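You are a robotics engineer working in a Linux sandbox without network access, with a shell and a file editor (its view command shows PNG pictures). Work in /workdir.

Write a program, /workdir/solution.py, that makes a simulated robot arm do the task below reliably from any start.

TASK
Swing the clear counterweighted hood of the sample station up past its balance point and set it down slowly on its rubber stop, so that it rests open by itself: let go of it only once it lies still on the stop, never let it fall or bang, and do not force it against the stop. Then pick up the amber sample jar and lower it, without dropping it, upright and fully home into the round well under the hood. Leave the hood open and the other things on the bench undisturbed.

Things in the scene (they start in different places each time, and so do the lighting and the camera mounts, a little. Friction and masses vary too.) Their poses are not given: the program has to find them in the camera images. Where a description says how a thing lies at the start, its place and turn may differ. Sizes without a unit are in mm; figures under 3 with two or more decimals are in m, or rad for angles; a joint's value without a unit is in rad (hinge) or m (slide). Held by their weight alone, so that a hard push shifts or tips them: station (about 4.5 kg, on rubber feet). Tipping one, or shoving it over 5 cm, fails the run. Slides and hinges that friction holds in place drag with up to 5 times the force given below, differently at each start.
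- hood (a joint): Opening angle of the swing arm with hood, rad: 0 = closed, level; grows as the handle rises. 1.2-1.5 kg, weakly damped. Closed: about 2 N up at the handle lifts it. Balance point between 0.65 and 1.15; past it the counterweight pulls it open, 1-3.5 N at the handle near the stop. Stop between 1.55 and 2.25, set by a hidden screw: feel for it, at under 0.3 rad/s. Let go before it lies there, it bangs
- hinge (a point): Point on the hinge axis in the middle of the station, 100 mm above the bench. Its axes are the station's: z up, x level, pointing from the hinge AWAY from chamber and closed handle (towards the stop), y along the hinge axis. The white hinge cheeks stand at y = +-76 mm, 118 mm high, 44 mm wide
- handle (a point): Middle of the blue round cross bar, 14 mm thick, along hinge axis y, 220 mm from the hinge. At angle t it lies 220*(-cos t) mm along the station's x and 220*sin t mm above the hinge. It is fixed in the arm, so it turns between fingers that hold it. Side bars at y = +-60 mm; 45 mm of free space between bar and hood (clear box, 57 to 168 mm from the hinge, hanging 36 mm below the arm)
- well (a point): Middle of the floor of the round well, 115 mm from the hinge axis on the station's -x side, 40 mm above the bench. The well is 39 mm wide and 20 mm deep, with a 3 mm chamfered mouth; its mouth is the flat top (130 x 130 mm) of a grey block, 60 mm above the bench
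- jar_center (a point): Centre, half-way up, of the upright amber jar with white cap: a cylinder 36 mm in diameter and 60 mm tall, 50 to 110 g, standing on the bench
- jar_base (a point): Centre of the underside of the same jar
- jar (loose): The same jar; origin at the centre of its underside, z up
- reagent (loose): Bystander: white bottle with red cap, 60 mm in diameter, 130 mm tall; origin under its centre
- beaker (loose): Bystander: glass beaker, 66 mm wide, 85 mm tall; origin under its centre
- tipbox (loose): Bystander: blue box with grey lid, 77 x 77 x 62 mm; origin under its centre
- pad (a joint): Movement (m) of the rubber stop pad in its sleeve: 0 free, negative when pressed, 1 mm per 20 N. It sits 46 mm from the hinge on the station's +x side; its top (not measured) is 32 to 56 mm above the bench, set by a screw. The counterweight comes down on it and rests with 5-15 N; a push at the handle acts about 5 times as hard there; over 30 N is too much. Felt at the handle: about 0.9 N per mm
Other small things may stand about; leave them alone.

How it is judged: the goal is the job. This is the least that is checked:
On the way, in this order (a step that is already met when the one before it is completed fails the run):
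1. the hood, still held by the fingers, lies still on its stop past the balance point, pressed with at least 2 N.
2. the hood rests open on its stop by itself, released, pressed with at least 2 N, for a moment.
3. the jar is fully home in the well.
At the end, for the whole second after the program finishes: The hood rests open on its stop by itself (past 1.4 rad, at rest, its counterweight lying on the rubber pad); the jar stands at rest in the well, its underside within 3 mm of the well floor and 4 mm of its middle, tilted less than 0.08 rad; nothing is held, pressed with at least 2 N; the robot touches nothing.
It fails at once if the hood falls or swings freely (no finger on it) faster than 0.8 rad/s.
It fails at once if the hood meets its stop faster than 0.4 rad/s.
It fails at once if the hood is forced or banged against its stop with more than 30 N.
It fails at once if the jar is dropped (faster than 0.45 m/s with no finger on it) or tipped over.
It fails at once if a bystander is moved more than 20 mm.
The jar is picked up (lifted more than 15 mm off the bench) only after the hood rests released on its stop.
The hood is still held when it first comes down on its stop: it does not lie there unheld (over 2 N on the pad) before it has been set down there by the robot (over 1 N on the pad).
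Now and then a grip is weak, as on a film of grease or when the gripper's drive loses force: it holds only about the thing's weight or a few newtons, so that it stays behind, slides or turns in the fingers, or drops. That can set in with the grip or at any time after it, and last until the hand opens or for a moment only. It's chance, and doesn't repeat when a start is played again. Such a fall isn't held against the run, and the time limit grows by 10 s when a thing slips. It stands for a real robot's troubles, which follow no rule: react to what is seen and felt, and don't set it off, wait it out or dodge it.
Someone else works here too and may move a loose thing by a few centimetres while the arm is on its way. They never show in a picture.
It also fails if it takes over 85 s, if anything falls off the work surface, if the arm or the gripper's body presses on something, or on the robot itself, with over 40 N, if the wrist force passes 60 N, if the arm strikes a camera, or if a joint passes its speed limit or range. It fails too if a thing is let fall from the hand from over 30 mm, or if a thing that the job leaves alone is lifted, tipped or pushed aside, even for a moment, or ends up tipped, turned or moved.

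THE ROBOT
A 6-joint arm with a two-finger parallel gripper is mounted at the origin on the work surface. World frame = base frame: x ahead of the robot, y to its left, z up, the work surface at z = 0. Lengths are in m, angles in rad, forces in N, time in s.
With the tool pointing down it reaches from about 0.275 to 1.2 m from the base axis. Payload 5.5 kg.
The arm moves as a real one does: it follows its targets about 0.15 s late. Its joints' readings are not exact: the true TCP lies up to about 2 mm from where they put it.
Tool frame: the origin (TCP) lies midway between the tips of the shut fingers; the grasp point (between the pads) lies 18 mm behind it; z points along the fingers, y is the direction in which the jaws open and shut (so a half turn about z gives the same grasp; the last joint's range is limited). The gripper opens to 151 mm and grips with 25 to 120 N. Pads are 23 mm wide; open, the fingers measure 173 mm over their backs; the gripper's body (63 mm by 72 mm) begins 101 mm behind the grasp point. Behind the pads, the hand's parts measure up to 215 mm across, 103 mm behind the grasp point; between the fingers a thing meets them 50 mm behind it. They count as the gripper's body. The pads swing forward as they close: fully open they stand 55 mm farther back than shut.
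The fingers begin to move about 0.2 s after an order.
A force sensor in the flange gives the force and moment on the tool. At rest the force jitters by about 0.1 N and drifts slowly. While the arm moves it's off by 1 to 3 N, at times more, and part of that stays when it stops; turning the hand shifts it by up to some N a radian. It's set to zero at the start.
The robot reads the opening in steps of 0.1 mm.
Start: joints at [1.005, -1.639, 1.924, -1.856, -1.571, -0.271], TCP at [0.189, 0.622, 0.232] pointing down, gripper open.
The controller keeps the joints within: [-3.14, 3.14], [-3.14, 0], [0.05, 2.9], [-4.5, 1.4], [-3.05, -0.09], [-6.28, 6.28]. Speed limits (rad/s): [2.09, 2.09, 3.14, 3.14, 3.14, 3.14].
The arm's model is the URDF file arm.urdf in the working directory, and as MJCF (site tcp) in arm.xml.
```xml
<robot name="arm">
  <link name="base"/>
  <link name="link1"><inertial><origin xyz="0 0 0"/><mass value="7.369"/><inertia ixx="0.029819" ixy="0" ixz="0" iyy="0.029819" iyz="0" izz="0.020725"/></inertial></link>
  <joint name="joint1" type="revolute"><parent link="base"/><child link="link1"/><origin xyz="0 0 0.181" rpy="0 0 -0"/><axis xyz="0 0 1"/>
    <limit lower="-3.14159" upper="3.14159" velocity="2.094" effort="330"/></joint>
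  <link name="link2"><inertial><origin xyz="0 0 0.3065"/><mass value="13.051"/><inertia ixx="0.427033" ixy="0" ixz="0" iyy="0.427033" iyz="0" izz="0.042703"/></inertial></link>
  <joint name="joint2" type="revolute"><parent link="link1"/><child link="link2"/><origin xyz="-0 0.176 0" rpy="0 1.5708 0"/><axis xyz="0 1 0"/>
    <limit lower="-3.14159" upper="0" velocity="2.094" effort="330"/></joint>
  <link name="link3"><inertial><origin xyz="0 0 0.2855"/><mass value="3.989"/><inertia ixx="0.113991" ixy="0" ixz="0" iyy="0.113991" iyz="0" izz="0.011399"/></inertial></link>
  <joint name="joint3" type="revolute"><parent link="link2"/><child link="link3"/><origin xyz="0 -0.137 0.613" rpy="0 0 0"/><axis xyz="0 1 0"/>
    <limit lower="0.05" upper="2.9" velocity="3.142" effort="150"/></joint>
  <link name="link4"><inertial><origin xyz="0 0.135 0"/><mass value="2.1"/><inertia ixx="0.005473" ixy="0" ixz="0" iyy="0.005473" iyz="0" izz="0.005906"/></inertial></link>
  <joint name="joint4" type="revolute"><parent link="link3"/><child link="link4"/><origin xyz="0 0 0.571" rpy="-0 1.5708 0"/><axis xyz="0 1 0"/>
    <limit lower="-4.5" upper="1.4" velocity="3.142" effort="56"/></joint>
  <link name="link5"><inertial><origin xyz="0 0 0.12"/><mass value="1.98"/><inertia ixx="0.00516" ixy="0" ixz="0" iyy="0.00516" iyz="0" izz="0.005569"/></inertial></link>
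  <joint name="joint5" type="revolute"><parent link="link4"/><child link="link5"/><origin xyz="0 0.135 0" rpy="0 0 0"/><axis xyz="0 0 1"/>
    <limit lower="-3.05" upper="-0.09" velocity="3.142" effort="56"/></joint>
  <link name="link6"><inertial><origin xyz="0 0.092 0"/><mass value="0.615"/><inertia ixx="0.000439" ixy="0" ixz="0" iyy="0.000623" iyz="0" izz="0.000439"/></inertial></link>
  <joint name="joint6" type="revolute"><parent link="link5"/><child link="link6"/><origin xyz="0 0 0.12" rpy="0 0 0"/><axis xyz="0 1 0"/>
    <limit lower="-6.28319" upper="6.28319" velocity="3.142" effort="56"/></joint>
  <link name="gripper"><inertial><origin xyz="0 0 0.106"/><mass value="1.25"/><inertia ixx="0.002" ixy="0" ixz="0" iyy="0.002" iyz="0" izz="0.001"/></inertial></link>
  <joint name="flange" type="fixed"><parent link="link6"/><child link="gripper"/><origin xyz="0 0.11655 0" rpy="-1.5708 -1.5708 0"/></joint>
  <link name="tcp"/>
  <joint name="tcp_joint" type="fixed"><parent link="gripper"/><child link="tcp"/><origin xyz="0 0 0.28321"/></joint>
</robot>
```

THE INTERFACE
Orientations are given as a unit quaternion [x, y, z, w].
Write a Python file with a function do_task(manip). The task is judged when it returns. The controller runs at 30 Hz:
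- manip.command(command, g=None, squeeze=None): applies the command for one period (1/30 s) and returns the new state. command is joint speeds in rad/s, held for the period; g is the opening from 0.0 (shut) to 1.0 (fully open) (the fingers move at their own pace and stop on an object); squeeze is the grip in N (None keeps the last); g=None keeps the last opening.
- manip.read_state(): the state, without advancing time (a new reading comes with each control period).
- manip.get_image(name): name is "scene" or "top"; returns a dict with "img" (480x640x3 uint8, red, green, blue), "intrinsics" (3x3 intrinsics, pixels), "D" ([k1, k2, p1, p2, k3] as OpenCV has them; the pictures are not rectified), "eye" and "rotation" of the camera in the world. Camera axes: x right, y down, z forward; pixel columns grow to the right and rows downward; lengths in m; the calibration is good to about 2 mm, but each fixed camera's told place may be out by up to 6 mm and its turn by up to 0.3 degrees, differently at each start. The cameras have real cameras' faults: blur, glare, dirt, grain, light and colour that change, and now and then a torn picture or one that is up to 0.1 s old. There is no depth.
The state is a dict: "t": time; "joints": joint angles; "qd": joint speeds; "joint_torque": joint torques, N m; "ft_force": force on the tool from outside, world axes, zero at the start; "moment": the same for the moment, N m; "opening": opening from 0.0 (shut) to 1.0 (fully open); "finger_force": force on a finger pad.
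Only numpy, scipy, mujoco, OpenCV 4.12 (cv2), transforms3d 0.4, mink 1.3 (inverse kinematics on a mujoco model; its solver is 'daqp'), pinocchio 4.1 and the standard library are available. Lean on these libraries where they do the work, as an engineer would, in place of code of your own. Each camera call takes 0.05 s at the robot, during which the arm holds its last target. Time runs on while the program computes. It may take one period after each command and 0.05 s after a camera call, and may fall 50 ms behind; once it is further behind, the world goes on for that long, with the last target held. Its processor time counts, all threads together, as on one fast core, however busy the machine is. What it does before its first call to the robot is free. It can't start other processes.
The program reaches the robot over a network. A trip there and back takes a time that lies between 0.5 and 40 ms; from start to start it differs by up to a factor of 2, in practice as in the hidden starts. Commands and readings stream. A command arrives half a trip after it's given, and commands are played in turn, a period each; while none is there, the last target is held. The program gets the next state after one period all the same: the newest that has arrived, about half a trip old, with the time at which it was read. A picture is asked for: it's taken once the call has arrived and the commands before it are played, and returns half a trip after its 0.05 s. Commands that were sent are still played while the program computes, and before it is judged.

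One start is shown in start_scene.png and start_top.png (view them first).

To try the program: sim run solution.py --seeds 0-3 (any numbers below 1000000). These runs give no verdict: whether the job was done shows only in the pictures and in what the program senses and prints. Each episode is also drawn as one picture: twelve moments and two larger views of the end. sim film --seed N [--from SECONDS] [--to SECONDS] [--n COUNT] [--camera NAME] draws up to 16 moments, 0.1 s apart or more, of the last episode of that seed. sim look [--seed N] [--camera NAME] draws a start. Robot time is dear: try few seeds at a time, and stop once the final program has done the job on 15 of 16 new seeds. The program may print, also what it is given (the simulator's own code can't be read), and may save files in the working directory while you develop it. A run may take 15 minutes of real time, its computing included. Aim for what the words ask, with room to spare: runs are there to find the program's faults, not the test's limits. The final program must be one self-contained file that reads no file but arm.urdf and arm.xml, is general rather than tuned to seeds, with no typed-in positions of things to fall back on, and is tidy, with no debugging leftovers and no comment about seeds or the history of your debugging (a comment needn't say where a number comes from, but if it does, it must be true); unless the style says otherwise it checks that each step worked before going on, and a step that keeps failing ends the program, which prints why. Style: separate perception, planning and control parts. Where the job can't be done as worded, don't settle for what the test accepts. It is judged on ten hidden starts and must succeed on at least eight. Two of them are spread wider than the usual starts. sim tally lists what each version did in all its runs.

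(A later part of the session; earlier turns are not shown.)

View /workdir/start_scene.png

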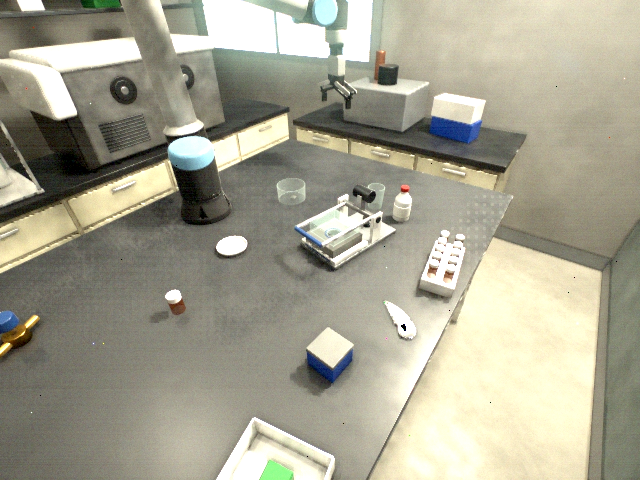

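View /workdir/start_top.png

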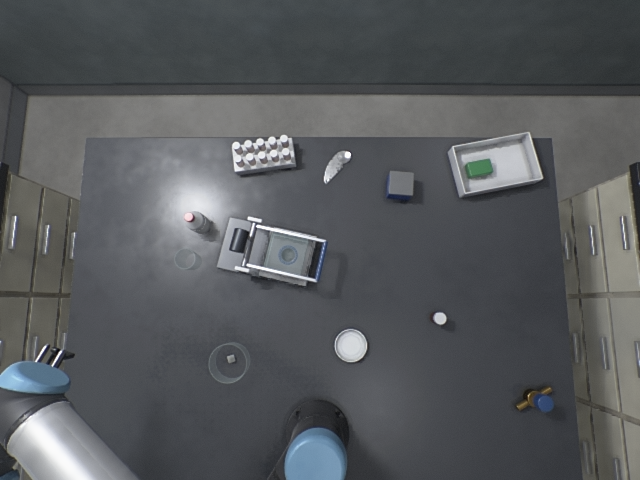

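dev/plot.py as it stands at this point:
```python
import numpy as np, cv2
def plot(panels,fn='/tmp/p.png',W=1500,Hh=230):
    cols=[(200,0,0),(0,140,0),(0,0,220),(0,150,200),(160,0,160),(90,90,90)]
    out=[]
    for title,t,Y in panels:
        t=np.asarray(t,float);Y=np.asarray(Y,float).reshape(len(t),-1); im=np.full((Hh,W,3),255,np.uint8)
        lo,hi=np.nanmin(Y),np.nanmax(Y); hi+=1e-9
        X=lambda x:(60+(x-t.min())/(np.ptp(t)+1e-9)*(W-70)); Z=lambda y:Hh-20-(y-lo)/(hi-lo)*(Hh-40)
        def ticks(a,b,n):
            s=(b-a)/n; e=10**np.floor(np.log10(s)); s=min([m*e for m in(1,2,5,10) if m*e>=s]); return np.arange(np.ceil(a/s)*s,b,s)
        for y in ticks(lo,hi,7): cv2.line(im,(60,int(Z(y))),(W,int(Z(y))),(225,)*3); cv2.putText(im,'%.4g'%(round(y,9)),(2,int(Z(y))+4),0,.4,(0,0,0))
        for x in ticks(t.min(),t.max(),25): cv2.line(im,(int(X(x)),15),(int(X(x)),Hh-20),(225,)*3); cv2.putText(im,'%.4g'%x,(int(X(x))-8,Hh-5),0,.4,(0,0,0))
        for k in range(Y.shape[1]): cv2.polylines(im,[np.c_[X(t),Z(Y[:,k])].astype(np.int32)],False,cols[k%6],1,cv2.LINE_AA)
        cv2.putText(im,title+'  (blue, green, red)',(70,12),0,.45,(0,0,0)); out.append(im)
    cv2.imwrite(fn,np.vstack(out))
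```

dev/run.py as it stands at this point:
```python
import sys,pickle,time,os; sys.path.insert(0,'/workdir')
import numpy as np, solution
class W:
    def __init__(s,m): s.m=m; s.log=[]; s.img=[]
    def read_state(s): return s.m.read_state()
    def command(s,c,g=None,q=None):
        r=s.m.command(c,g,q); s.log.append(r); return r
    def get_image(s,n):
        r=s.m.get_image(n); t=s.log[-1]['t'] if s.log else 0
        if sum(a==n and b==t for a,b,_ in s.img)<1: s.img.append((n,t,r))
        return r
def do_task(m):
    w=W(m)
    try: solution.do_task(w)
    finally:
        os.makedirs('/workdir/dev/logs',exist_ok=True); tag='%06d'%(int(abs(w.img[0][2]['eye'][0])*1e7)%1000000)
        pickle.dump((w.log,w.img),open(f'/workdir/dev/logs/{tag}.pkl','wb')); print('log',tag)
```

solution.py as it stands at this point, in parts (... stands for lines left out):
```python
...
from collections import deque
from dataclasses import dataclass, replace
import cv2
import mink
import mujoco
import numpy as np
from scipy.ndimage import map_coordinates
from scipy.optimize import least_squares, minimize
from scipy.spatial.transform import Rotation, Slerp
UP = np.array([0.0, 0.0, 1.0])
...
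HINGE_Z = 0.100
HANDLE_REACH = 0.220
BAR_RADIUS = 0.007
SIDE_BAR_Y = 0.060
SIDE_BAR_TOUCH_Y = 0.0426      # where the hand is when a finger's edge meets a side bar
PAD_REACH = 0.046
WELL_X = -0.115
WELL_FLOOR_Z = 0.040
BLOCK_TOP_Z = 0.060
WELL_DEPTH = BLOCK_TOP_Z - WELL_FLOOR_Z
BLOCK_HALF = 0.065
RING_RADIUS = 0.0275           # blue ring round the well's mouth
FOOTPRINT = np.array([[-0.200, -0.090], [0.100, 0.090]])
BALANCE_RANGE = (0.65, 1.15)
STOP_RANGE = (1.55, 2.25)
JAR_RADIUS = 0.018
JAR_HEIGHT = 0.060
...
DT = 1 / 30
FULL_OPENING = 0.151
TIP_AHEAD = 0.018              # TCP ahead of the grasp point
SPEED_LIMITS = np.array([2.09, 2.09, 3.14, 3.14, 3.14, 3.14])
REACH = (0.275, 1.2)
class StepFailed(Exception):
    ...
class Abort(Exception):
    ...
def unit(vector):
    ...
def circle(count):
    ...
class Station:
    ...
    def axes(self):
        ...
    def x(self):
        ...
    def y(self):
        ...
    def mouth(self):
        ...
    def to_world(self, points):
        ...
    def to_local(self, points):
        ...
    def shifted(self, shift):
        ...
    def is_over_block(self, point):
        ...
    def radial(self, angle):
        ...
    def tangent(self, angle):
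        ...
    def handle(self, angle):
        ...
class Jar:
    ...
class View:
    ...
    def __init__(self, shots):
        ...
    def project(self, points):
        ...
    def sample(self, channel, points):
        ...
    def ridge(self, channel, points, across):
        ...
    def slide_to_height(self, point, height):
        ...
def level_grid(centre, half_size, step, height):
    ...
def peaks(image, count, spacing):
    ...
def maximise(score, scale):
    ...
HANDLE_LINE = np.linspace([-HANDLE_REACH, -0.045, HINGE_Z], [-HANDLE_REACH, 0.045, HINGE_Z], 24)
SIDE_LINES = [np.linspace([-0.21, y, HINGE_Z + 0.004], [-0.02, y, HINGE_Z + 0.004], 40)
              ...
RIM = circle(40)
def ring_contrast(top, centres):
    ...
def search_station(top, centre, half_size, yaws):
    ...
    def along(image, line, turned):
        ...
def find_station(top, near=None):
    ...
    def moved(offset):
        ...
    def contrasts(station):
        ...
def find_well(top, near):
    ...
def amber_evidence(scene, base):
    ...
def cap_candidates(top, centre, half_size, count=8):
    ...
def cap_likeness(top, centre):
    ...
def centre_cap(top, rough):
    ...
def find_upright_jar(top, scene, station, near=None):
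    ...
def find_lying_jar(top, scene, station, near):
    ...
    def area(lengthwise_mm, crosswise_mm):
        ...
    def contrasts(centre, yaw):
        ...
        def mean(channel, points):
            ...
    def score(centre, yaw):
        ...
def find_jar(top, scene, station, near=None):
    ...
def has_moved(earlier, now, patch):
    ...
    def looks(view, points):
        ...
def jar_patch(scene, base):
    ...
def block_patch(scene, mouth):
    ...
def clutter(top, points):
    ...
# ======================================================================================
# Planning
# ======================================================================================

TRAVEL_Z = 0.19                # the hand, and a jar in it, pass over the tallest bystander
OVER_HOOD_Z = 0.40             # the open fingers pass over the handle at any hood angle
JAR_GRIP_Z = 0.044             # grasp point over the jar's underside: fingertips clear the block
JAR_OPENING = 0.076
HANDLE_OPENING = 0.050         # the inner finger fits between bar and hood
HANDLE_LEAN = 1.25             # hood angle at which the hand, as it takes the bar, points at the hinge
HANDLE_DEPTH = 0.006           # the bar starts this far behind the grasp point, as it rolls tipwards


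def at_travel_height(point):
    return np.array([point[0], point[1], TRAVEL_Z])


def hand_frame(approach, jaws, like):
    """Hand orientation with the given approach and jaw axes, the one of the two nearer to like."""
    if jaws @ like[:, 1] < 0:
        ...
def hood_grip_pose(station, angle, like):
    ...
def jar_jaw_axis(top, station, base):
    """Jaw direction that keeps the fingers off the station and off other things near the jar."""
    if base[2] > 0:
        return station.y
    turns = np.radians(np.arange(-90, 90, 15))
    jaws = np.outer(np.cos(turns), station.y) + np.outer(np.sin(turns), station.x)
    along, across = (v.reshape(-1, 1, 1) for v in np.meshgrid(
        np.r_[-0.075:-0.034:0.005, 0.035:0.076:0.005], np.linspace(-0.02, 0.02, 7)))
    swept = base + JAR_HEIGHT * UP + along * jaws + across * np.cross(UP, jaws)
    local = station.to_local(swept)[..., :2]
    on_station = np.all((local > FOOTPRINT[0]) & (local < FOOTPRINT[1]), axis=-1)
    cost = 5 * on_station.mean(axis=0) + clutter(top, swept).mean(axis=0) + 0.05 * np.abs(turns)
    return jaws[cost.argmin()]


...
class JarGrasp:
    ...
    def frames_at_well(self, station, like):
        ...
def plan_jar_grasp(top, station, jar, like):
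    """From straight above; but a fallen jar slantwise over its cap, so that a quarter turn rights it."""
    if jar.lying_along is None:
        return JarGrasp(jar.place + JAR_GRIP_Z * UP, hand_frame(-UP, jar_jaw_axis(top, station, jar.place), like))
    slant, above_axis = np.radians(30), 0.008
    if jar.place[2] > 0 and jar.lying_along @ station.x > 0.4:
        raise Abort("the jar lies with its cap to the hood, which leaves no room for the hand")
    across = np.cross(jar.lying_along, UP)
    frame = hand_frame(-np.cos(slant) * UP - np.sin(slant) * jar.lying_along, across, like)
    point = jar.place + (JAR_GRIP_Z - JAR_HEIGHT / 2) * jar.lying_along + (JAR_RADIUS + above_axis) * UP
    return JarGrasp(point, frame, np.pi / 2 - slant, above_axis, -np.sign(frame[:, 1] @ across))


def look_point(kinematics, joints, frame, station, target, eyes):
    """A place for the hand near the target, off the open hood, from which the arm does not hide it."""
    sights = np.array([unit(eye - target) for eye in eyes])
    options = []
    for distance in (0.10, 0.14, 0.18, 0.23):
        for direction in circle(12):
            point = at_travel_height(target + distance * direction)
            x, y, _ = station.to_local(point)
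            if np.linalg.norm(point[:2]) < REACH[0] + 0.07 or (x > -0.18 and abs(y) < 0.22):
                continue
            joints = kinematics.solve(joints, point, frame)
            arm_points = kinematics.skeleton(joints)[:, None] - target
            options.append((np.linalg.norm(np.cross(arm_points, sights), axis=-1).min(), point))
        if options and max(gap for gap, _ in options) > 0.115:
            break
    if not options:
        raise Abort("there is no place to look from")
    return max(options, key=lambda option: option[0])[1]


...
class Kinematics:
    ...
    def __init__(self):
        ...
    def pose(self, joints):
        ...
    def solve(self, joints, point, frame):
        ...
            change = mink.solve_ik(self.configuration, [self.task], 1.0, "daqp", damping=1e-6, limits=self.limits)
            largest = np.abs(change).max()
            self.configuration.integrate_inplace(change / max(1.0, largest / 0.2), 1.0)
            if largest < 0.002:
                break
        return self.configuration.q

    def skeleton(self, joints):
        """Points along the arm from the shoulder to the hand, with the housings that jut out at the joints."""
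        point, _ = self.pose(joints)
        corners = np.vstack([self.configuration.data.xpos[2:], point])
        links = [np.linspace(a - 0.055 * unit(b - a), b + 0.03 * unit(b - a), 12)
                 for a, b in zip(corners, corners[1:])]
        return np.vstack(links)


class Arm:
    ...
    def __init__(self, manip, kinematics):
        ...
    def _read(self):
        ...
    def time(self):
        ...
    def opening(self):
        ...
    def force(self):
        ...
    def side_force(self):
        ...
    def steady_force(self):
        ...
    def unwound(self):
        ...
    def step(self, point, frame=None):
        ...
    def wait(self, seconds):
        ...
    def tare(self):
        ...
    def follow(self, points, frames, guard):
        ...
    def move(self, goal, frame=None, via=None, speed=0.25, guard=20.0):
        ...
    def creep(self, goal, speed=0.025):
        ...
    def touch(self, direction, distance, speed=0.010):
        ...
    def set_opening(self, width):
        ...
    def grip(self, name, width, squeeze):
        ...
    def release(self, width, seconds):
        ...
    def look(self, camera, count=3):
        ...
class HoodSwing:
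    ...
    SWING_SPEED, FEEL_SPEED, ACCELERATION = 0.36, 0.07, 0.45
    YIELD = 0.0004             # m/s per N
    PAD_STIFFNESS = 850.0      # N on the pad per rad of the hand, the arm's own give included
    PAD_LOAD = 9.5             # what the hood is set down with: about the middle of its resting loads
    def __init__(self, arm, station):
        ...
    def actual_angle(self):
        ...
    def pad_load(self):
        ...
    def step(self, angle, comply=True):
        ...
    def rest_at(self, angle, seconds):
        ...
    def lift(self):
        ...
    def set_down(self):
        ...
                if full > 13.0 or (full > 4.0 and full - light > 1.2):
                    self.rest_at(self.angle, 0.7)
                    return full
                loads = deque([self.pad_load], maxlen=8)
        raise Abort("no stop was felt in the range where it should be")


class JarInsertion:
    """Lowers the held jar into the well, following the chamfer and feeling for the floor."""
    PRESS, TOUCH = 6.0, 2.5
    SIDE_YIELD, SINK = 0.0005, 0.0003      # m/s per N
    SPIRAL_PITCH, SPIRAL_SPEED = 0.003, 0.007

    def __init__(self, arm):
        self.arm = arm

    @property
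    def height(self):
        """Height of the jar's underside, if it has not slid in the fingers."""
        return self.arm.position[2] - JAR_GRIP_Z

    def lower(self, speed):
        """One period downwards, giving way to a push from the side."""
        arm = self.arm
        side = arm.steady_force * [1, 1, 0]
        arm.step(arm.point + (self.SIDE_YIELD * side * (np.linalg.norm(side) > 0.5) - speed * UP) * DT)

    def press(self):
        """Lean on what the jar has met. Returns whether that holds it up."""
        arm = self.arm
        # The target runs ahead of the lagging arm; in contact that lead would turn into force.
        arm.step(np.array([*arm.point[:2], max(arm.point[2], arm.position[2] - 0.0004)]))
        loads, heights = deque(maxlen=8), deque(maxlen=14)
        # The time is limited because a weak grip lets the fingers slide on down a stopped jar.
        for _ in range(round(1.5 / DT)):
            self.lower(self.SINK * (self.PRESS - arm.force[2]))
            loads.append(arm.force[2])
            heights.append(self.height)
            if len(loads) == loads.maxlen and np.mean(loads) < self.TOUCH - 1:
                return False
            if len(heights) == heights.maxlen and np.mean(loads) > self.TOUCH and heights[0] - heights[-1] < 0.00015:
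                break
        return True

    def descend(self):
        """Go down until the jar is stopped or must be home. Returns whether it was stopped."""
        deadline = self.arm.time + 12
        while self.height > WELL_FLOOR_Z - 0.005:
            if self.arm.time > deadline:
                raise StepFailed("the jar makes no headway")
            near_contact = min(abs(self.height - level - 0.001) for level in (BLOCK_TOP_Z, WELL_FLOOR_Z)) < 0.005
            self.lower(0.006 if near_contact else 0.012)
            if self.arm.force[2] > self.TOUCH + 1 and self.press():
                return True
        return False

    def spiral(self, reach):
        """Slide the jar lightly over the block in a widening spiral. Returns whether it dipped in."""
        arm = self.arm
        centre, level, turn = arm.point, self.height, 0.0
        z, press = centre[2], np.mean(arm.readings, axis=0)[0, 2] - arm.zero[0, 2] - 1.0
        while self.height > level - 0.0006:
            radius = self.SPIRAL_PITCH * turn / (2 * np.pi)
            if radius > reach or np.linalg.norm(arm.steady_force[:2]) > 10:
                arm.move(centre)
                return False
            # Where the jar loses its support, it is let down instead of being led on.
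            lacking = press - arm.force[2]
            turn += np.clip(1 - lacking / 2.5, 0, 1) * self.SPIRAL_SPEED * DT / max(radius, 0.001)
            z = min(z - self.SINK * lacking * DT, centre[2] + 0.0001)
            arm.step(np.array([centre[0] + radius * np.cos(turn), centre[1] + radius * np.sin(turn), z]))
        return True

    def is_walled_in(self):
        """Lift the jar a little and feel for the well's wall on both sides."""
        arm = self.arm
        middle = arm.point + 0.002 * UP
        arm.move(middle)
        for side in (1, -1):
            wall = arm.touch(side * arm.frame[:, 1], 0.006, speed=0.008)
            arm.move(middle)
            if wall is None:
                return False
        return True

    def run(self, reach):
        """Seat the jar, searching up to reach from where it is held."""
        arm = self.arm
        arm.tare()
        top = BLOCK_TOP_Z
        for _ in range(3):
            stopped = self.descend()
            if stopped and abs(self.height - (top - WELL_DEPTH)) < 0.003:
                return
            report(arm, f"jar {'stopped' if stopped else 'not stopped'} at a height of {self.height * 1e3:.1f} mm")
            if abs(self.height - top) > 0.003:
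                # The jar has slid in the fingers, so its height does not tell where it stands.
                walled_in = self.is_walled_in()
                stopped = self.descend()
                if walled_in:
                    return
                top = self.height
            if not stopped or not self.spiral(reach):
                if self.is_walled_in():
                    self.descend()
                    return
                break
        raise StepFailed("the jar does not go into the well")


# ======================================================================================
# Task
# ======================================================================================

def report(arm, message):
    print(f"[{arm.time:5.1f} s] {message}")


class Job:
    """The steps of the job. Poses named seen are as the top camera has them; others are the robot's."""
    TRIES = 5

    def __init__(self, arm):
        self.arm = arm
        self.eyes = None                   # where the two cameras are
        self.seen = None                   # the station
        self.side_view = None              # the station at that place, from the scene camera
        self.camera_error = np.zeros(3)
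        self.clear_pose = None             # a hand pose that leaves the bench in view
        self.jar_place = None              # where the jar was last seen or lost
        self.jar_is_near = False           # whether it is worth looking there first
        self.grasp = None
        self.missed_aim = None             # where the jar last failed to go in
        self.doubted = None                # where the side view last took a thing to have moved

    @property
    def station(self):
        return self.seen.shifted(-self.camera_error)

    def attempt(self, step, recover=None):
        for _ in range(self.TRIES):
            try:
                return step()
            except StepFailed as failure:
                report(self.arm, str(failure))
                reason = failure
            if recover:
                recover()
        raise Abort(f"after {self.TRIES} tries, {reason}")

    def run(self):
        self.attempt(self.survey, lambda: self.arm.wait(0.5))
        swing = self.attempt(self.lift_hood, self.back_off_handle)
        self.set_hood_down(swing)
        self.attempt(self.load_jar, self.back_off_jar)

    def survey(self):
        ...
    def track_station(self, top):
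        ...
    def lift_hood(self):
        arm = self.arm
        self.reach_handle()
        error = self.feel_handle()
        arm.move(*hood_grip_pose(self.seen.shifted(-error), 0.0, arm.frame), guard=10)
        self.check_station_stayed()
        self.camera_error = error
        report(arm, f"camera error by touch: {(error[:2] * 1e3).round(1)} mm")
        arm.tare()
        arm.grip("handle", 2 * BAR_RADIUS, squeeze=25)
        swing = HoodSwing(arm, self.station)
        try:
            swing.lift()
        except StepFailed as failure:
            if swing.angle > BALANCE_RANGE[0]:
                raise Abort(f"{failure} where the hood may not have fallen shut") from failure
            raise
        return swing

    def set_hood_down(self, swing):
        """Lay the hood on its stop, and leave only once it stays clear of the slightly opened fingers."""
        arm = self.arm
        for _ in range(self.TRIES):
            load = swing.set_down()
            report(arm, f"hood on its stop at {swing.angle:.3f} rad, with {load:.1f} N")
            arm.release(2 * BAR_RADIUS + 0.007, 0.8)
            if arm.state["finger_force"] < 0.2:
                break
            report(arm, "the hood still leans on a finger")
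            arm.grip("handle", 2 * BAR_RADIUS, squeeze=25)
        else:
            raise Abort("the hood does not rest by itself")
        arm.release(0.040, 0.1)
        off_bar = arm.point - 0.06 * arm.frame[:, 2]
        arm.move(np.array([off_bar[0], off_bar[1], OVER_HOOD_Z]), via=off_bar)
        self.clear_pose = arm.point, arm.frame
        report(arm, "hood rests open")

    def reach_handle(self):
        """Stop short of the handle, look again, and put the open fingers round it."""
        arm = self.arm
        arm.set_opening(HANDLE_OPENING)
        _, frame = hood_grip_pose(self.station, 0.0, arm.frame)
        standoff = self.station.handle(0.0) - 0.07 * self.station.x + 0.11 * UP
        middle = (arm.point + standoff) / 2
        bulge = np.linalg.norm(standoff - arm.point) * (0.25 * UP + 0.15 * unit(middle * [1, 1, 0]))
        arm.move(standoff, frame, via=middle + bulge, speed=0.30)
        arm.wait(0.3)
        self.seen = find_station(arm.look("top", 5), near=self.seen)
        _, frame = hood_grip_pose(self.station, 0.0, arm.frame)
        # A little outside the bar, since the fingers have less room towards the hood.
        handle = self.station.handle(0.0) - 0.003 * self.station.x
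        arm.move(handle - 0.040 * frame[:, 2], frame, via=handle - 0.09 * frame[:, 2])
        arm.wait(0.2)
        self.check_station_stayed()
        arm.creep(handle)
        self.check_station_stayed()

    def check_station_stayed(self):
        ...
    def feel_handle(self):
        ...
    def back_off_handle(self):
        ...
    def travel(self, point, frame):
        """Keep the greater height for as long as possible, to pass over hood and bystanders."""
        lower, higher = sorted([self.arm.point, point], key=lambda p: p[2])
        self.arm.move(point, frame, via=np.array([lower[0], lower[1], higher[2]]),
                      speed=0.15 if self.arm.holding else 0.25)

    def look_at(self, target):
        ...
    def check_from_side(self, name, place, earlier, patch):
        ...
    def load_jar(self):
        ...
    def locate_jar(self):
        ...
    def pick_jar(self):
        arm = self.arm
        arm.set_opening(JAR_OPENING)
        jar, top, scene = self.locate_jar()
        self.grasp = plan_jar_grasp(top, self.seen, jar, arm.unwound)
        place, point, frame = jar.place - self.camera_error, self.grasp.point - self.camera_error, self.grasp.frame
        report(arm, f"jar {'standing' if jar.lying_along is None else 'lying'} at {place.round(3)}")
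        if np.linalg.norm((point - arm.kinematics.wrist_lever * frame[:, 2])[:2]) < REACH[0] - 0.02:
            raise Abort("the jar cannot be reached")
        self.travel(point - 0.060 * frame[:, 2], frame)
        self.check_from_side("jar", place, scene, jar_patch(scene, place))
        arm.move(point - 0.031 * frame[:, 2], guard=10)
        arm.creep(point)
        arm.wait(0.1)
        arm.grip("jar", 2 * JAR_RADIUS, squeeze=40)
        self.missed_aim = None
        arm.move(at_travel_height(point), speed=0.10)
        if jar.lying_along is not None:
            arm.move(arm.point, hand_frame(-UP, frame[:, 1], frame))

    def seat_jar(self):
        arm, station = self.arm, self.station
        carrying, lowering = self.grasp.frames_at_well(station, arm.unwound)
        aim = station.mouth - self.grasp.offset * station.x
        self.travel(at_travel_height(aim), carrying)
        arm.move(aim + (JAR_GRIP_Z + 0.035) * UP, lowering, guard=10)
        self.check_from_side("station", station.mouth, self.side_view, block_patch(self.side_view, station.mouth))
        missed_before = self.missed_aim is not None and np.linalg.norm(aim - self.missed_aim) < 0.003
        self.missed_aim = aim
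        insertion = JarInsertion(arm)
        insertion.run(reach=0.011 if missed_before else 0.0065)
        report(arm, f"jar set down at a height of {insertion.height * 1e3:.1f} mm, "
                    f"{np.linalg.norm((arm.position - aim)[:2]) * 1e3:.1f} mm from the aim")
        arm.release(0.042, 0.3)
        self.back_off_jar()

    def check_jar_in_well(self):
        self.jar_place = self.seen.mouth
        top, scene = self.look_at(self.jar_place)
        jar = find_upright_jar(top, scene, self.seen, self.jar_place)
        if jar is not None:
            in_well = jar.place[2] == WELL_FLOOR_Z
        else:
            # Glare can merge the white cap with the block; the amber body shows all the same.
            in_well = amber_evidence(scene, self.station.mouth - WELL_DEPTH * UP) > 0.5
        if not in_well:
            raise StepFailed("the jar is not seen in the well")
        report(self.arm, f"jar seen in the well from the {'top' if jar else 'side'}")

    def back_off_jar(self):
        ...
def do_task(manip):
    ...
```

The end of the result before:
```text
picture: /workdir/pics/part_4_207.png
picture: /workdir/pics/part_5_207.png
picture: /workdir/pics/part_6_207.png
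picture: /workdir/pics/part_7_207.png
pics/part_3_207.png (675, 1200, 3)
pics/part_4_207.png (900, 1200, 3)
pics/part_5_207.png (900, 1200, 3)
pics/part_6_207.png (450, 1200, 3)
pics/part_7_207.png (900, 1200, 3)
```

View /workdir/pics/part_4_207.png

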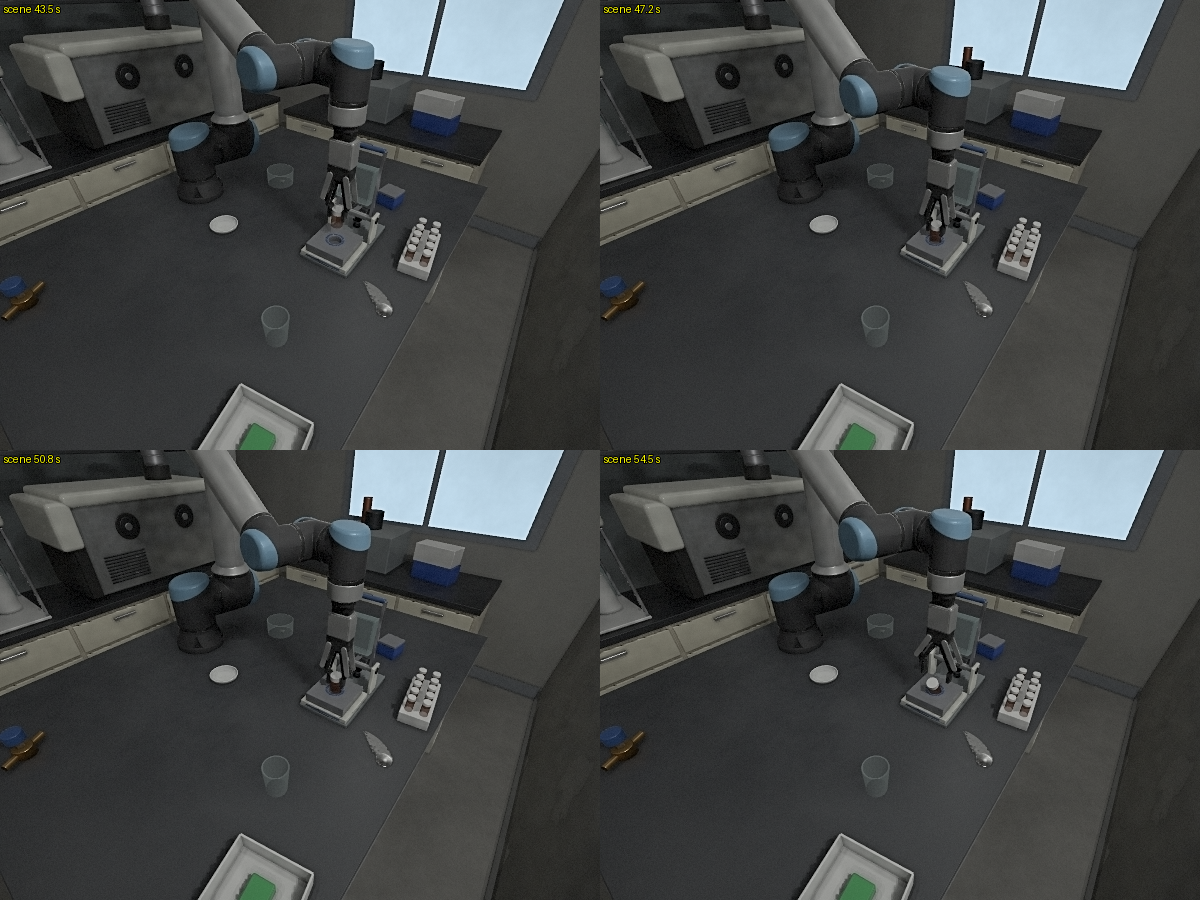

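```bash
cd /workdir; python -c "
import cv2,numpy as np
rows=[]
for n in (7,4,5):
    im=cv2.imread(f'pics/part_{n}_207.png'); r=[]
    for i in range(4):
        t=im[(i//2)*450:(i//2+1)*450,(i%2)*600:(i%2+1)*600]; t=t[185:275,290:380] if n!=7 or i==3 else t[150:330,180:360]
        r.append(cv2.resize(np.uint8(255*(t/255.)**.6),(450,450),interpolation=cv2.INTER_CUBIC))
    rows.append(np.hstack(r))
cv2.imwrite('/tmp/b.png',np.vstack(rows))"
```

View /tmp/b.png

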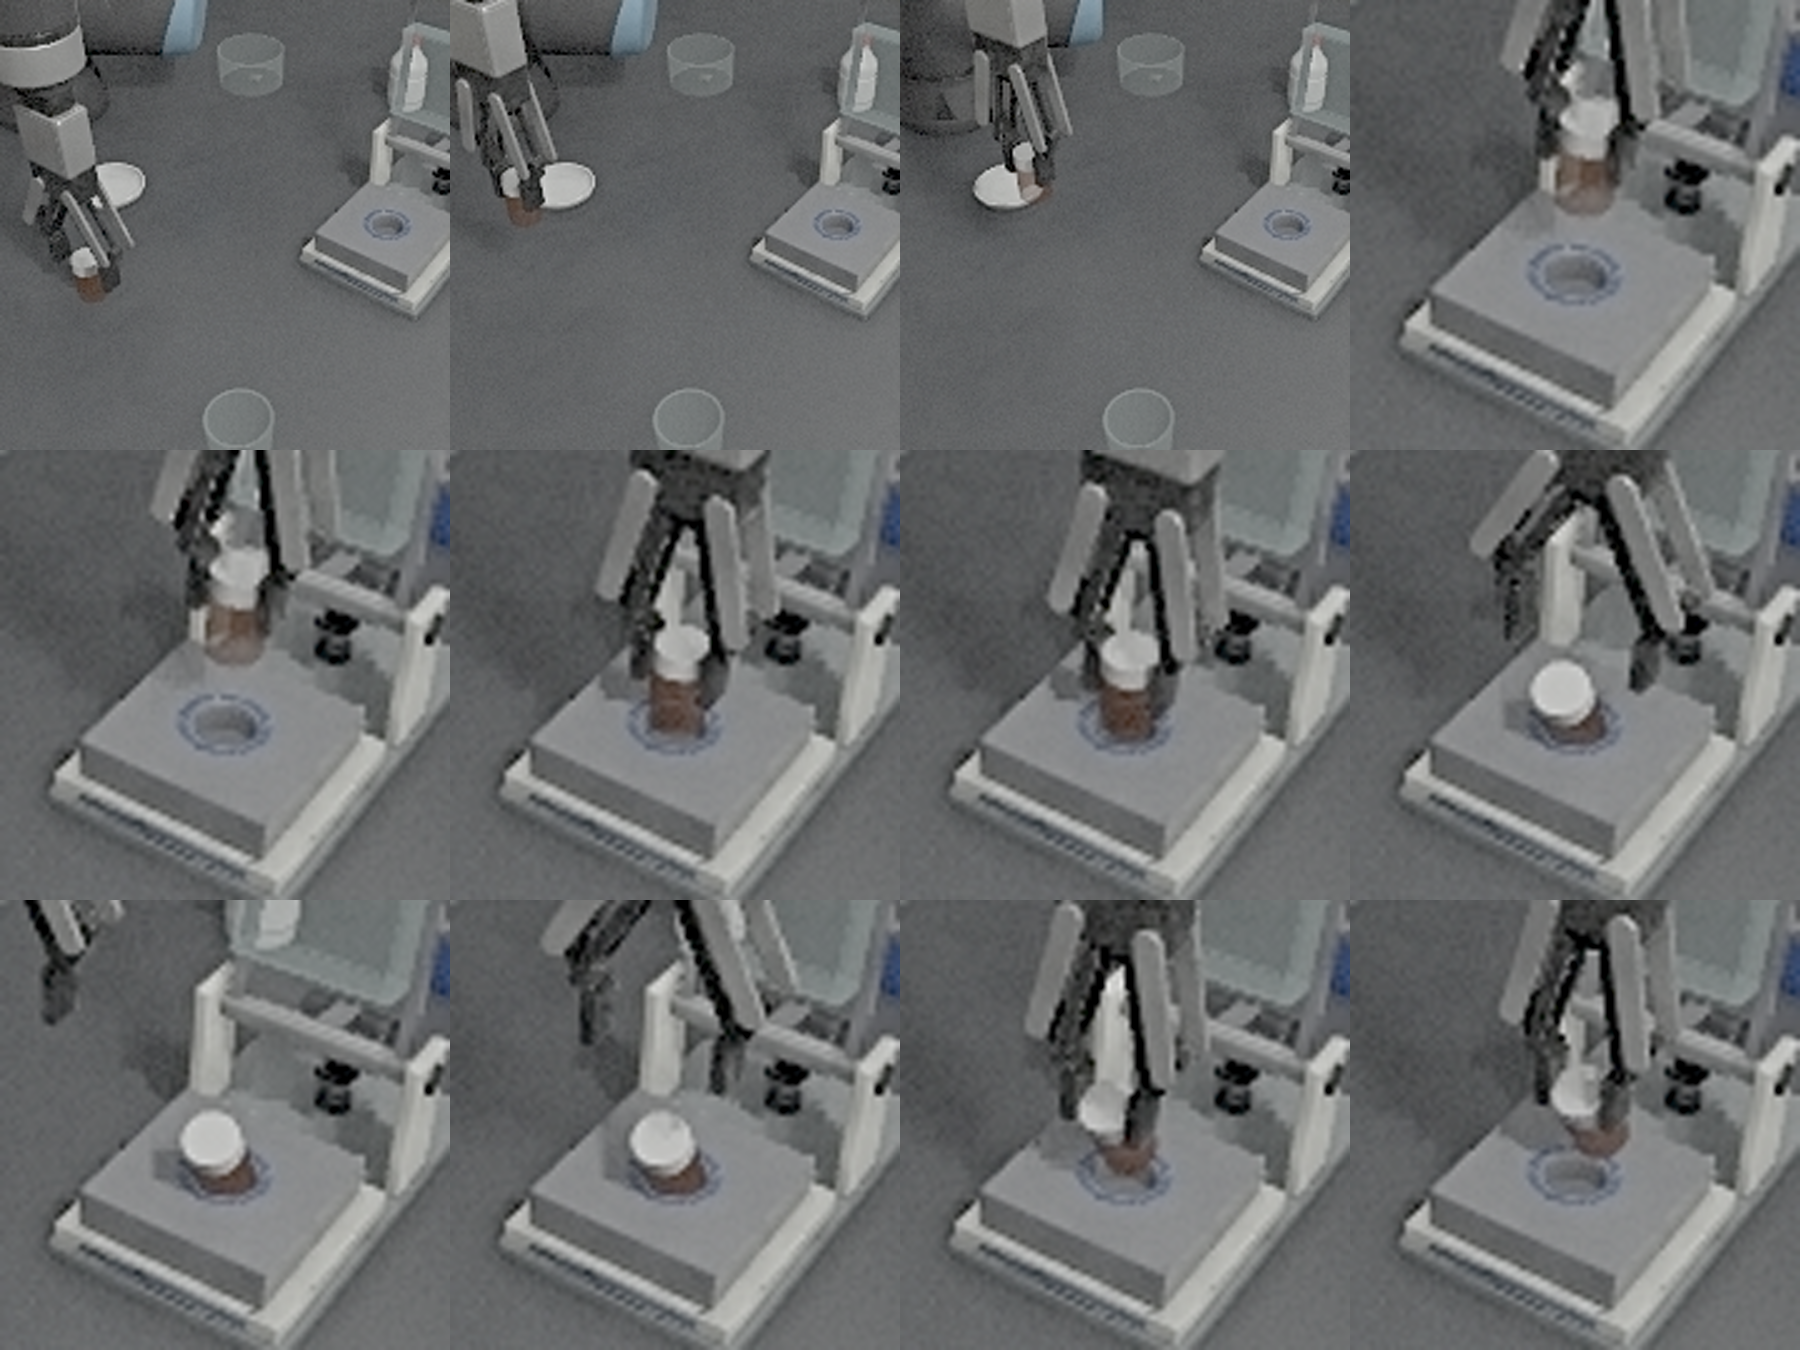

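```bash
cd /workdir; cat > dev/t12.py <<'E'
import sys,pickle; sys.path.insert(0,'/workdir')
from solution import *
from plot import plot
k=Kinematics(); m=k.model; d=mujoco.MjData(m); P=[]
for tag,a,b in (('088564',55,68),('109483',44,54)):
    L,_=pickle.load(open(f'dev/logs/{tag}.pkl','rb')); L=[l for l in L if a<l['t']<b]; F=[]
    for l in L:
        d.qpos[:]=l['joints']; mujoco.mj_forward(m,d); jp=np.zeros((3,6)); mujoco.mj_jacSite(m,d,jp,None,0)
        r=d.qfrc_bias-l['joint_torque']; F.append([np.linalg.lstsq(jp.T,r,rcond=None)[0][2],l['ft_force'][2]])
    F=np.array(F); P+=[('Fz torque / ft',[l['t'] for l in L],F-F[20:40].mean(0)),('z',[l['t'] for l in L],[k.pose(l['joints'])[0][2]-.044 for l in L])]
plot(P)
E
python dev/t12.py
```

View /tmp/p.png

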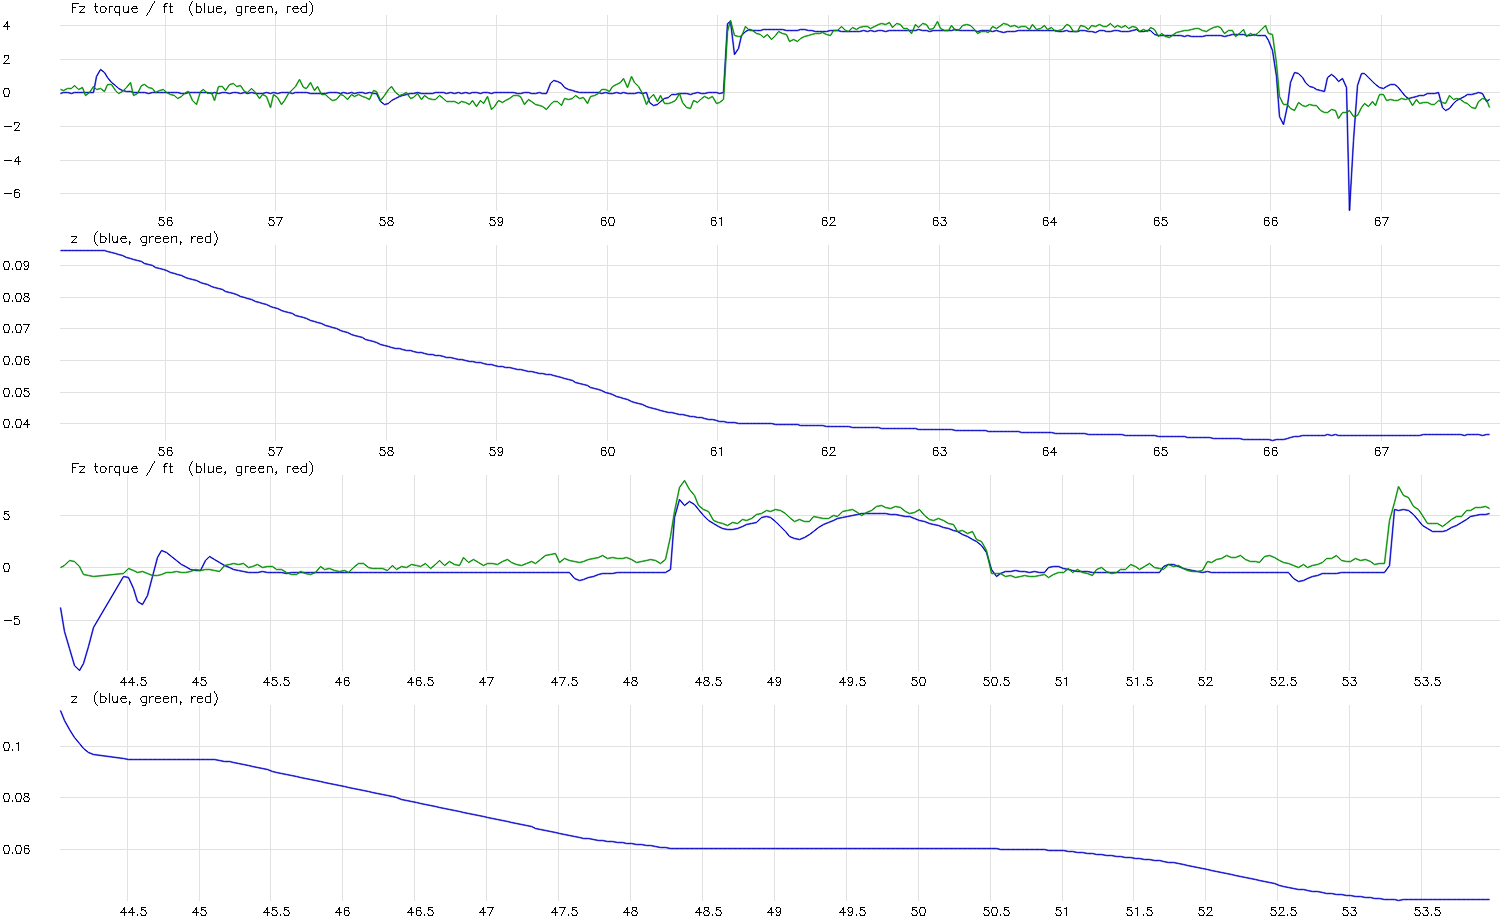

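```bash
cd /workdir; python - <<'E'
s=open('solution.py').read()
def rep(a,b):
    global s
    assert s.count(a)==1,a
    s=s.replace(a,b)
def between(a,b,new):
    global s
    i=s.index(a); j=s.index(b,i); s=s[:i]+new+s[j:]
rep('''    def skeleton(self''','''    def external_force(self, joints, torques):
        """The force on the hand that, beside the arm's own weight, explains the joint torques."""
        self.configuration.update(joints)
        data, jacobian = self.configuration.data, np.zeros((6, 6))
        mujoco.mj_forward(self.model, data)
        mujoco.mj_jacSite(self.model, data, jacobian[:3], jacobian[3:], self.model.site("tcp").id)
        return np.linalg.solve(jacobian.T, data.qfrc_bias - torques)[:3]

    def skeleton(self''')
between('class JarInsertion','# =====','''class JarInsertion:
    """Lowers the held jar into the well, following the chamfer and feeling for the floor."""
    PRESS, TOUCH = 5.0, 1.1
    SIDE_YIELD, SINK = 0.0005, 0.0003      # m/s per N
    SPIRAL_PITCH, SPIRAL_SPEED = 0.003, 0.007

    def __init__(self, arm):
        self.arm = arm
        self.aim = arm.point
        self.no_load = 0.0
        self.top = BLOCK_TOP_Z             # the height at which the jar meets the block

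    @property
    def height(self):
        """Height of the jar's underside, if it has not slid in the fingers."""
        return self.arm.position[2] - JAR_GRIP_Z

    @property
    def load(self):
        """Upward force from the joint torques: at an even speed, quiet enough to spare a weak grip."""
        state = self.arm.state
        return self.arm.kinematics.external_force(state["joints"], state["joint_torque"])[2] - self.no_load

    def lower(self, speed):
        """One period downwards, giving way to a push from the side."""
        arm = self.arm
        side = arm.steady_force * [1, 1, 0]
        arm.step(arm.point + (self.SIDE_YIELD * side * (np.linalg.norm(side) > 0.3) - speed * UP) * DT)

    def press(self):
        """Lean on what the jar has met. Returns whether that holds it up."""
        arm = self.arm
        # The target runs ahead of the lagging arm; in contact that lead would turn into force.
        arm.step(np.array([*arm.point[:2], max(arm.point[2], arm.position[2] - 0.0003)]))
        loads, heights = deque(maxlen=8), deque(maxlen=14)
        # The time is limited because a weak grip lets the fingers slide on down a stopped jar.
        for _ in range(round(1.8 / DT)):
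            loads.append(self.load)
            heights.append(self.height)
            self.lower(self.SINK * (self.PRESS - loads[-1]))
            if len(loads) == loads.maxlen and np.mean(loads) < 0.7 * self.TOUCH:
                return False
            if len(heights) == heights.maxlen and min(loads) > self.TOUCH and heights[0] - heights[-1] < 0.00015:
                break
        return True

    def descend(self):
        """From clear of any support, go down until the jar is stopped or must be home. True if stopped."""
        arm = self.arm
        arm.wait(0.15)
        arm.tare()
        self.no_load += self.load
        deadline, speed = arm.time + 12, 0.0
        while self.height > WELL_FLOOR_Z - 0.005:
            if arm.time > deadline:
                raise StepFailed("the jar makes no headway")
            near_contact = min(abs(self.height - self.top + depth - 0.002) for depth in (0, WELL_DEPTH)) < 0.005
            speed += np.clip((0.006 if near_contact else 0.013) - speed, -0.025 * DT, 0.02 * DT)
            self.lower(speed)
            if self.load > self.TOUCH:
                if self.press():
                    return True
                speed = self.SINK * self.PRESS
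        return False

    def spiral(self, reach):
        """Slide the jar lightly over the block in a widening spiral. Returns whether it dipped in."""
        arm = self.arm
        centre, level, turn = arm.point, self.height, 0.0
        z, press = centre[2], np.mean(arm.readings, axis=0)[0, 2] - arm.zero[0, 2] - 1.0
        while self.height > level - 0.0006:
            radius = self.SPIRAL_PITCH * turn / (2 * np.pi)
            if radius > reach or np.linalg.norm(arm.steady_force[:2]) > 10:
                arm.move(centre)
                return False
            # Where the jar loses its support, it is let down instead of being led on.
            lacking = press - arm.force[2]
            turn += np.clip(1 - lacking / 2.5, 0, 1) * self.SPIRAL_SPEED * DT / max(radius, 0.001)
            z = min(z - self.SINK * lacking * DT, centre[2] + 0.0001)
            arm.step(np.array([centre[0] + radius * np.cos(turn), centre[1] + radius * np.sin(turn), z]))
        return True

    def is_walled_in(self):
        """Lift the jar by half the well's depth, and feel whether there still is a wall on both sides."""
        arm = self.arm
        middle = arm.point + WELL_DEPTH / 2 * UP
        arm.move(middle)
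        for side in (1, -1):
            wall = arm.touch(side * arm.frame[:, 1], 0.006, speed=0.008)
            arm.move(middle)
            if wall is None:
                return False
        return True

    def regrip(self):
        """Stand the jar on the block beside the well, which rights it, and take it afresh."""
        arm = self.arm
        report(arm, "taking the jar afresh")
        beside = self.aim + 0.044 * arm.frame[:, 1]
        clear = max(arm.point[2], self.top + JAR_GRIP_Z + 0.006)
        arm.move(at_height(arm.point, clear))
        arm.move(at_height(beside, clear))
        if not self.descend():
            raise StepFailed("the block was not felt")
        arm.release(0.046, 0.2)
        self.top = BLOCK_TOP_Z
        arm.move(at_height(beside, self.top + JAR_GRIP_Z))
        arm.grip("jar", 2 * JAR_RADIUS, JAR_SQUEEZE)
        arm.move(arm.point + 0.006 * UP)
        arm.move(at_height(self.aim, arm.point[2]))

    def seat(self, reach):
        """Returns True with the jar home, False if it has shifted in the fingers on meeting the mouth."""
        stopped = self.descend()
        for _ in range(3):
            if stopped and abs(self.height - (self.top - WELL_DEPTH)) < 0.003:
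                return True
            level = self.height
            report(self.arm, f"jar {'stopped' if stopped else 'not stopped'} at a height of {level * 1e3:.1f} mm")
            as_expected = abs(level - self.top) < 0.003
            if as_expected and self.spiral(reach):
                stopped = self.descend_from_contact()
                continue
            # Height alone does not tell where a jar stands that may have slid in the fingers.
            if self.is_walled_in():
                self.top = level + WELL_DEPTH
                self.descend()
                return True
            if as_expected:
                raise StepFailed("the jar does not go into the well")
            if level < self.top:
                return False
            self.top = level
            stopped = self.descend()
        return False

    def run(self, missed_before):
        if missed_before or not self.seat(reach=0.0065):
            self.regrip()
            if not self.seat(reach=0.011):
                raise StepFailed("the jar does not go into the well")


''')
rep('''    def descend(self):
        """From clear of any support, go down until the jar is stopped or must be home. True if stopped."""
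        arm = self.arm
        arm.wait(0.15)
        arm.tare()
        self.no_load += self.load
''','''    def descend(self, from_clear=True):
        """Go down until the jar is stopped or must be home. Returns whether it was stopped."""
        arm = self.arm
        if from_clear:
            arm.wait(0.15)
            arm.tare()
            self.no_load += self.load
''')
rep("self.descend_from_contact()","self.descend(from_clear=False)")
rep("insertion.run(reach=0.011 if missed_before else 0.0065)","insertion.run(missed_before)")
rep('''def at_travel_height(point):
    return np.array([point[0], point[1], TRAVEL_Z])''','''def at_height(point, height):
    return np.array([point[0], point[1], height])''')
import re
s=s.replace("at_travel_height(target + distance * direction)","at_height(target + distance * direction, TRAVEL_Z)")
s=re.sub(r"at_travel_height\(([\w.]+)\)",r"at_height(\1, TRAVEL_Z)",s)
rep("np.array([off_bar[0], off_bar[1], OVER_HOOD_Z])","at_height(off_bar, OVER_HOOD_Z)")
rep("via=np.array([lower[0], lower[1], higher[2]]),\n                      speed","via=at_height(lower, higher[2]), speed")
rep("np.array([*arm.point[:2], max(arm.point[2], arm.position[2] - 0.0003)])","at_height(arm.point, max(arm.point[2], arm.position[2] - 0.0003))")
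rep('2 * JAR_RADIUS, squeeze=40)','2 * JAR_RADIUS, JAR_SQUEEZE)')
s=s.replace('2 * BAR_RADIUS, squeeze=25)','2 * BAR_RADIUS, HANDLE_SQUEEZE)')
rep("JAR_OPENING = 0.076\n","JAR_OPENING = 0.076\nJAR_SQUEEZE = 40.0\nHANDLE_SQUEEZE = 25.0          # the least there is, since the bar has to turn between the pads\n")
# a jar on the block may be leaning in the mouth
rep('''    if base[2] > 0:
        return station.y
    turns''','''    turns''')
rep('''    if jar.lying_along is None:
        return JarGrasp(jar.place + JAR_GRIP_Z * UP, hand_frame(-UP, jar_jaw_axis(top, station, jar.place), like))
''','''    if jar.lying_along is None:
        place, from_well = jar.place, jar.place - station.mouth
        if place[2] == BLOCK_TOP_Z and np.linalg.norm(from_well) < 0.028:
            # So close to the well it leans in the mouth: close the jaws along its lean to right it.
            place, jaws = station.mouth + from_well / 3 - 0.005 * UP, unit(from_well)
        else:
            jaws = station.y if place[2] > 0 else jar_jaw_axis(top, station, place)
        return JarGrasp(place + JAR_GRIP_Z * UP, hand_frame(-UP, jaws, like))
''')
rep('''            in_well = amber_evidence(scene, self.station.mouth - WELL_DEPTH * UP) > 0.5
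''','''            in_well = (amber_evidence(scene, self.station.mouth - WELL_DEPTH * UP) > 0.5
                       and find_lying_jar(top, scene, self.seen, self.jar_place) is None)
''')
rep('''        swing = HoodSwing(arm, self.station)
''','''        self.check_station_stayed()
        swing = HoodSwing(arm, self.station)
''')
rep('''        self.check_station_stayed()
        self.camera_error = error
''','''        self.check_station_stayed()
        self.camera_error = error
''')
open('solution.py','w').write(s)
E
cat > dev/e6.py <<'E'
import sys; sys.path.insert(0,'/workdir'); sys.path.insert(0,'/workdir/dev')
import numpy as np, solution as S, run
# emulate a weak grip during the insertion (fingers barely shut), with the aim 3.5 mm off
orig=S.JarInsertion.run; first=[1]
def off(s,mb):
    if first:
        first.pop(); a=np.random.default_rng().uniform(0,6.28); s.arm.move(s.arm.point+.0035*np.array([np.cos(a),np.sin(a),0])); s.aim=s.arm.point
        w=s.arm.opening; s.arm.jaw_order=w/.151
        while s.arm.state['finger_force']>3.2: w+=.00004 if s.arm.state['finger_force']<15 else .0003; s.arm.jaw_order=w/.151; s.arm.wait(.1 if s.arm.state['finger_force']<15 else .25)
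        s.arm.wait(.3); print('weak',round(s.arm.time,1),s.arm.state['finger_force'],round(a,1))
    orig(s,mb)
S.JarInsertion.run=off
do_task=run.do_task
E
sim run dev/run.py --seeds 207,205 | grep -v drawn; sim run dev/e6.py --seeds 100,6,8 | grep -v "hood\|station at\|touch"
```

```text
seed 207: ran (58.24 s, 0.64 s of it while the program computed)
  peaks (forces smoothed over 0.04 s; joint_speed as a share of its limit): {'wrist_N': 8.79, 'joint_speed': 0.75}; upsets: ['station was moved 16 mm at 5.4 s']
  printed:
    [  0.0 s] station at [0.622 0.134], yaw 1.62
    [  5.8 s] the station has been moved
    [ 17.6 s] camera error by touch: [-3.6  2.3] mm
    [ 28.6 s] hood on its stop at 1.701 rad, with 11.7 N
    [ 31.0 s] hood rests open
    [ 34.8 s] jar standing at [ 0.397 -0.255  0.   ]
    [ 48.5 s] jar stopped at a height of 60.5 mm
    [ 52.8 s] jar set down at a height of 40.7 mm, 2.2 mm from the aim
    [ 56.5 s] jar seen in the well from the top
    [ 56.5 s] done
    log 207252
seed 205: ran (60.1 s, 0.61 s of it while the program computed)
  peaks (forces smoothed over 0.04 s; joint_speed as a share of its limit): {'wrist_N': 23.49, 'joint_speed': 0.7}; upsets: ['station was moved 21 mm at 15.2 s']
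  printed:
    [  0.0 s] station at [0.663 0.157], yaw 1.38
    [ 15.1 s] camera error by touch: [2.9 4.6] mm
    [ 29.0 s] hood on its stop at 1.904 rad, with 10.7 N
    [ 31.5 s] hood rests open
    [ 35.9 s] jar standing at [ 0.361 -0.325  0.   ]
    [ 50.0 s] jar stopped at a height of 60.7 mm
    [ 54.6 s] jar set down at a height of 40.7 mm, 3.2 mm from the aim
    [ 58.3 s] jar seen in the well from the top
    [ 58.3 s] done
    log 189018
2 run
seed 100: ran (59.82 s, 0.57 s of it while the program computed)
  peaks (forces smoothed over 0.04 s; joint_speed as a share of its limit): {'wrist_N': 8.29, 'joint_speed': 0.74}
  printed:
    [ 30.1 s] jar standing at [ 0.481 -0.443  0.   ]
    weak 42.2 1.4425308583304286 1.0
    [ 46.6 s] jar stopped at a height of 59.8 mm
    [ 54.6 s] jar set down at a height of 39.7 mm, 1.5 mm from the aim
    [ 58.1 s] jar seen in the well from the top
    [ 58.1 s] done
    log 153057
seed 6: ran (64.96 s, 0.53 s of it while the program computed)
  peaks (forces smoothed over 0.04 s; joint_speed as a share of its limit): {'wrist_N': 10.24, 'joint_speed': 0.61}
  printed:
    [ 30.5 s] jar standing at [ 0.494 -0.341  0.   ]
    weak 42.9 1.4829016802832484 2.8
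    [ 47.2 s] jar stopped at a height of 60.0 mm
    [ 54.7 s] jar stopped at a height of 58.5 mm
    [ 59.6 s] jar set down at a height of 39.8 mm, 1.9 mm from the aim
    [ 63.2 s] jar seen in the well from the top
    [ 63.2 s] done
    log 253217
seed 8: ran (64.42 s, 0.55 s of it while the program computed)
  peaks (forces smoothed over 0.04 s; joint_speed as a share of its limit): {'wrist_N': 8.25, 'joint_speed': 0.58}; upsets: ['station was moved 16 mm at 39.2 s']
  printed:
    [ 31.0 s] jar standing at [ 0.477 -0.339  0.   ]
    [ 39.5 s] the station seems to have been moved
    weak 47.4 1.4703066274523735 5.7
    [ 51.7 s] jar stopped at a height of 59.9 mm
    [ 59.1 s] jar set down at a height of 39.8 mm, 1.9 mm from the aim
    [ 62.6 s] jar seen in the well from the top
    [ 62.6 s] done
    log 201546
seed 6 drawn, picture: /workdir/pics/film_84_6.png
seed 8 drawn, picture: /workdir/pics/film_84_8.png
seed 100 drawn, picture: /workdir/pics/film_84_100.png
3 run
```

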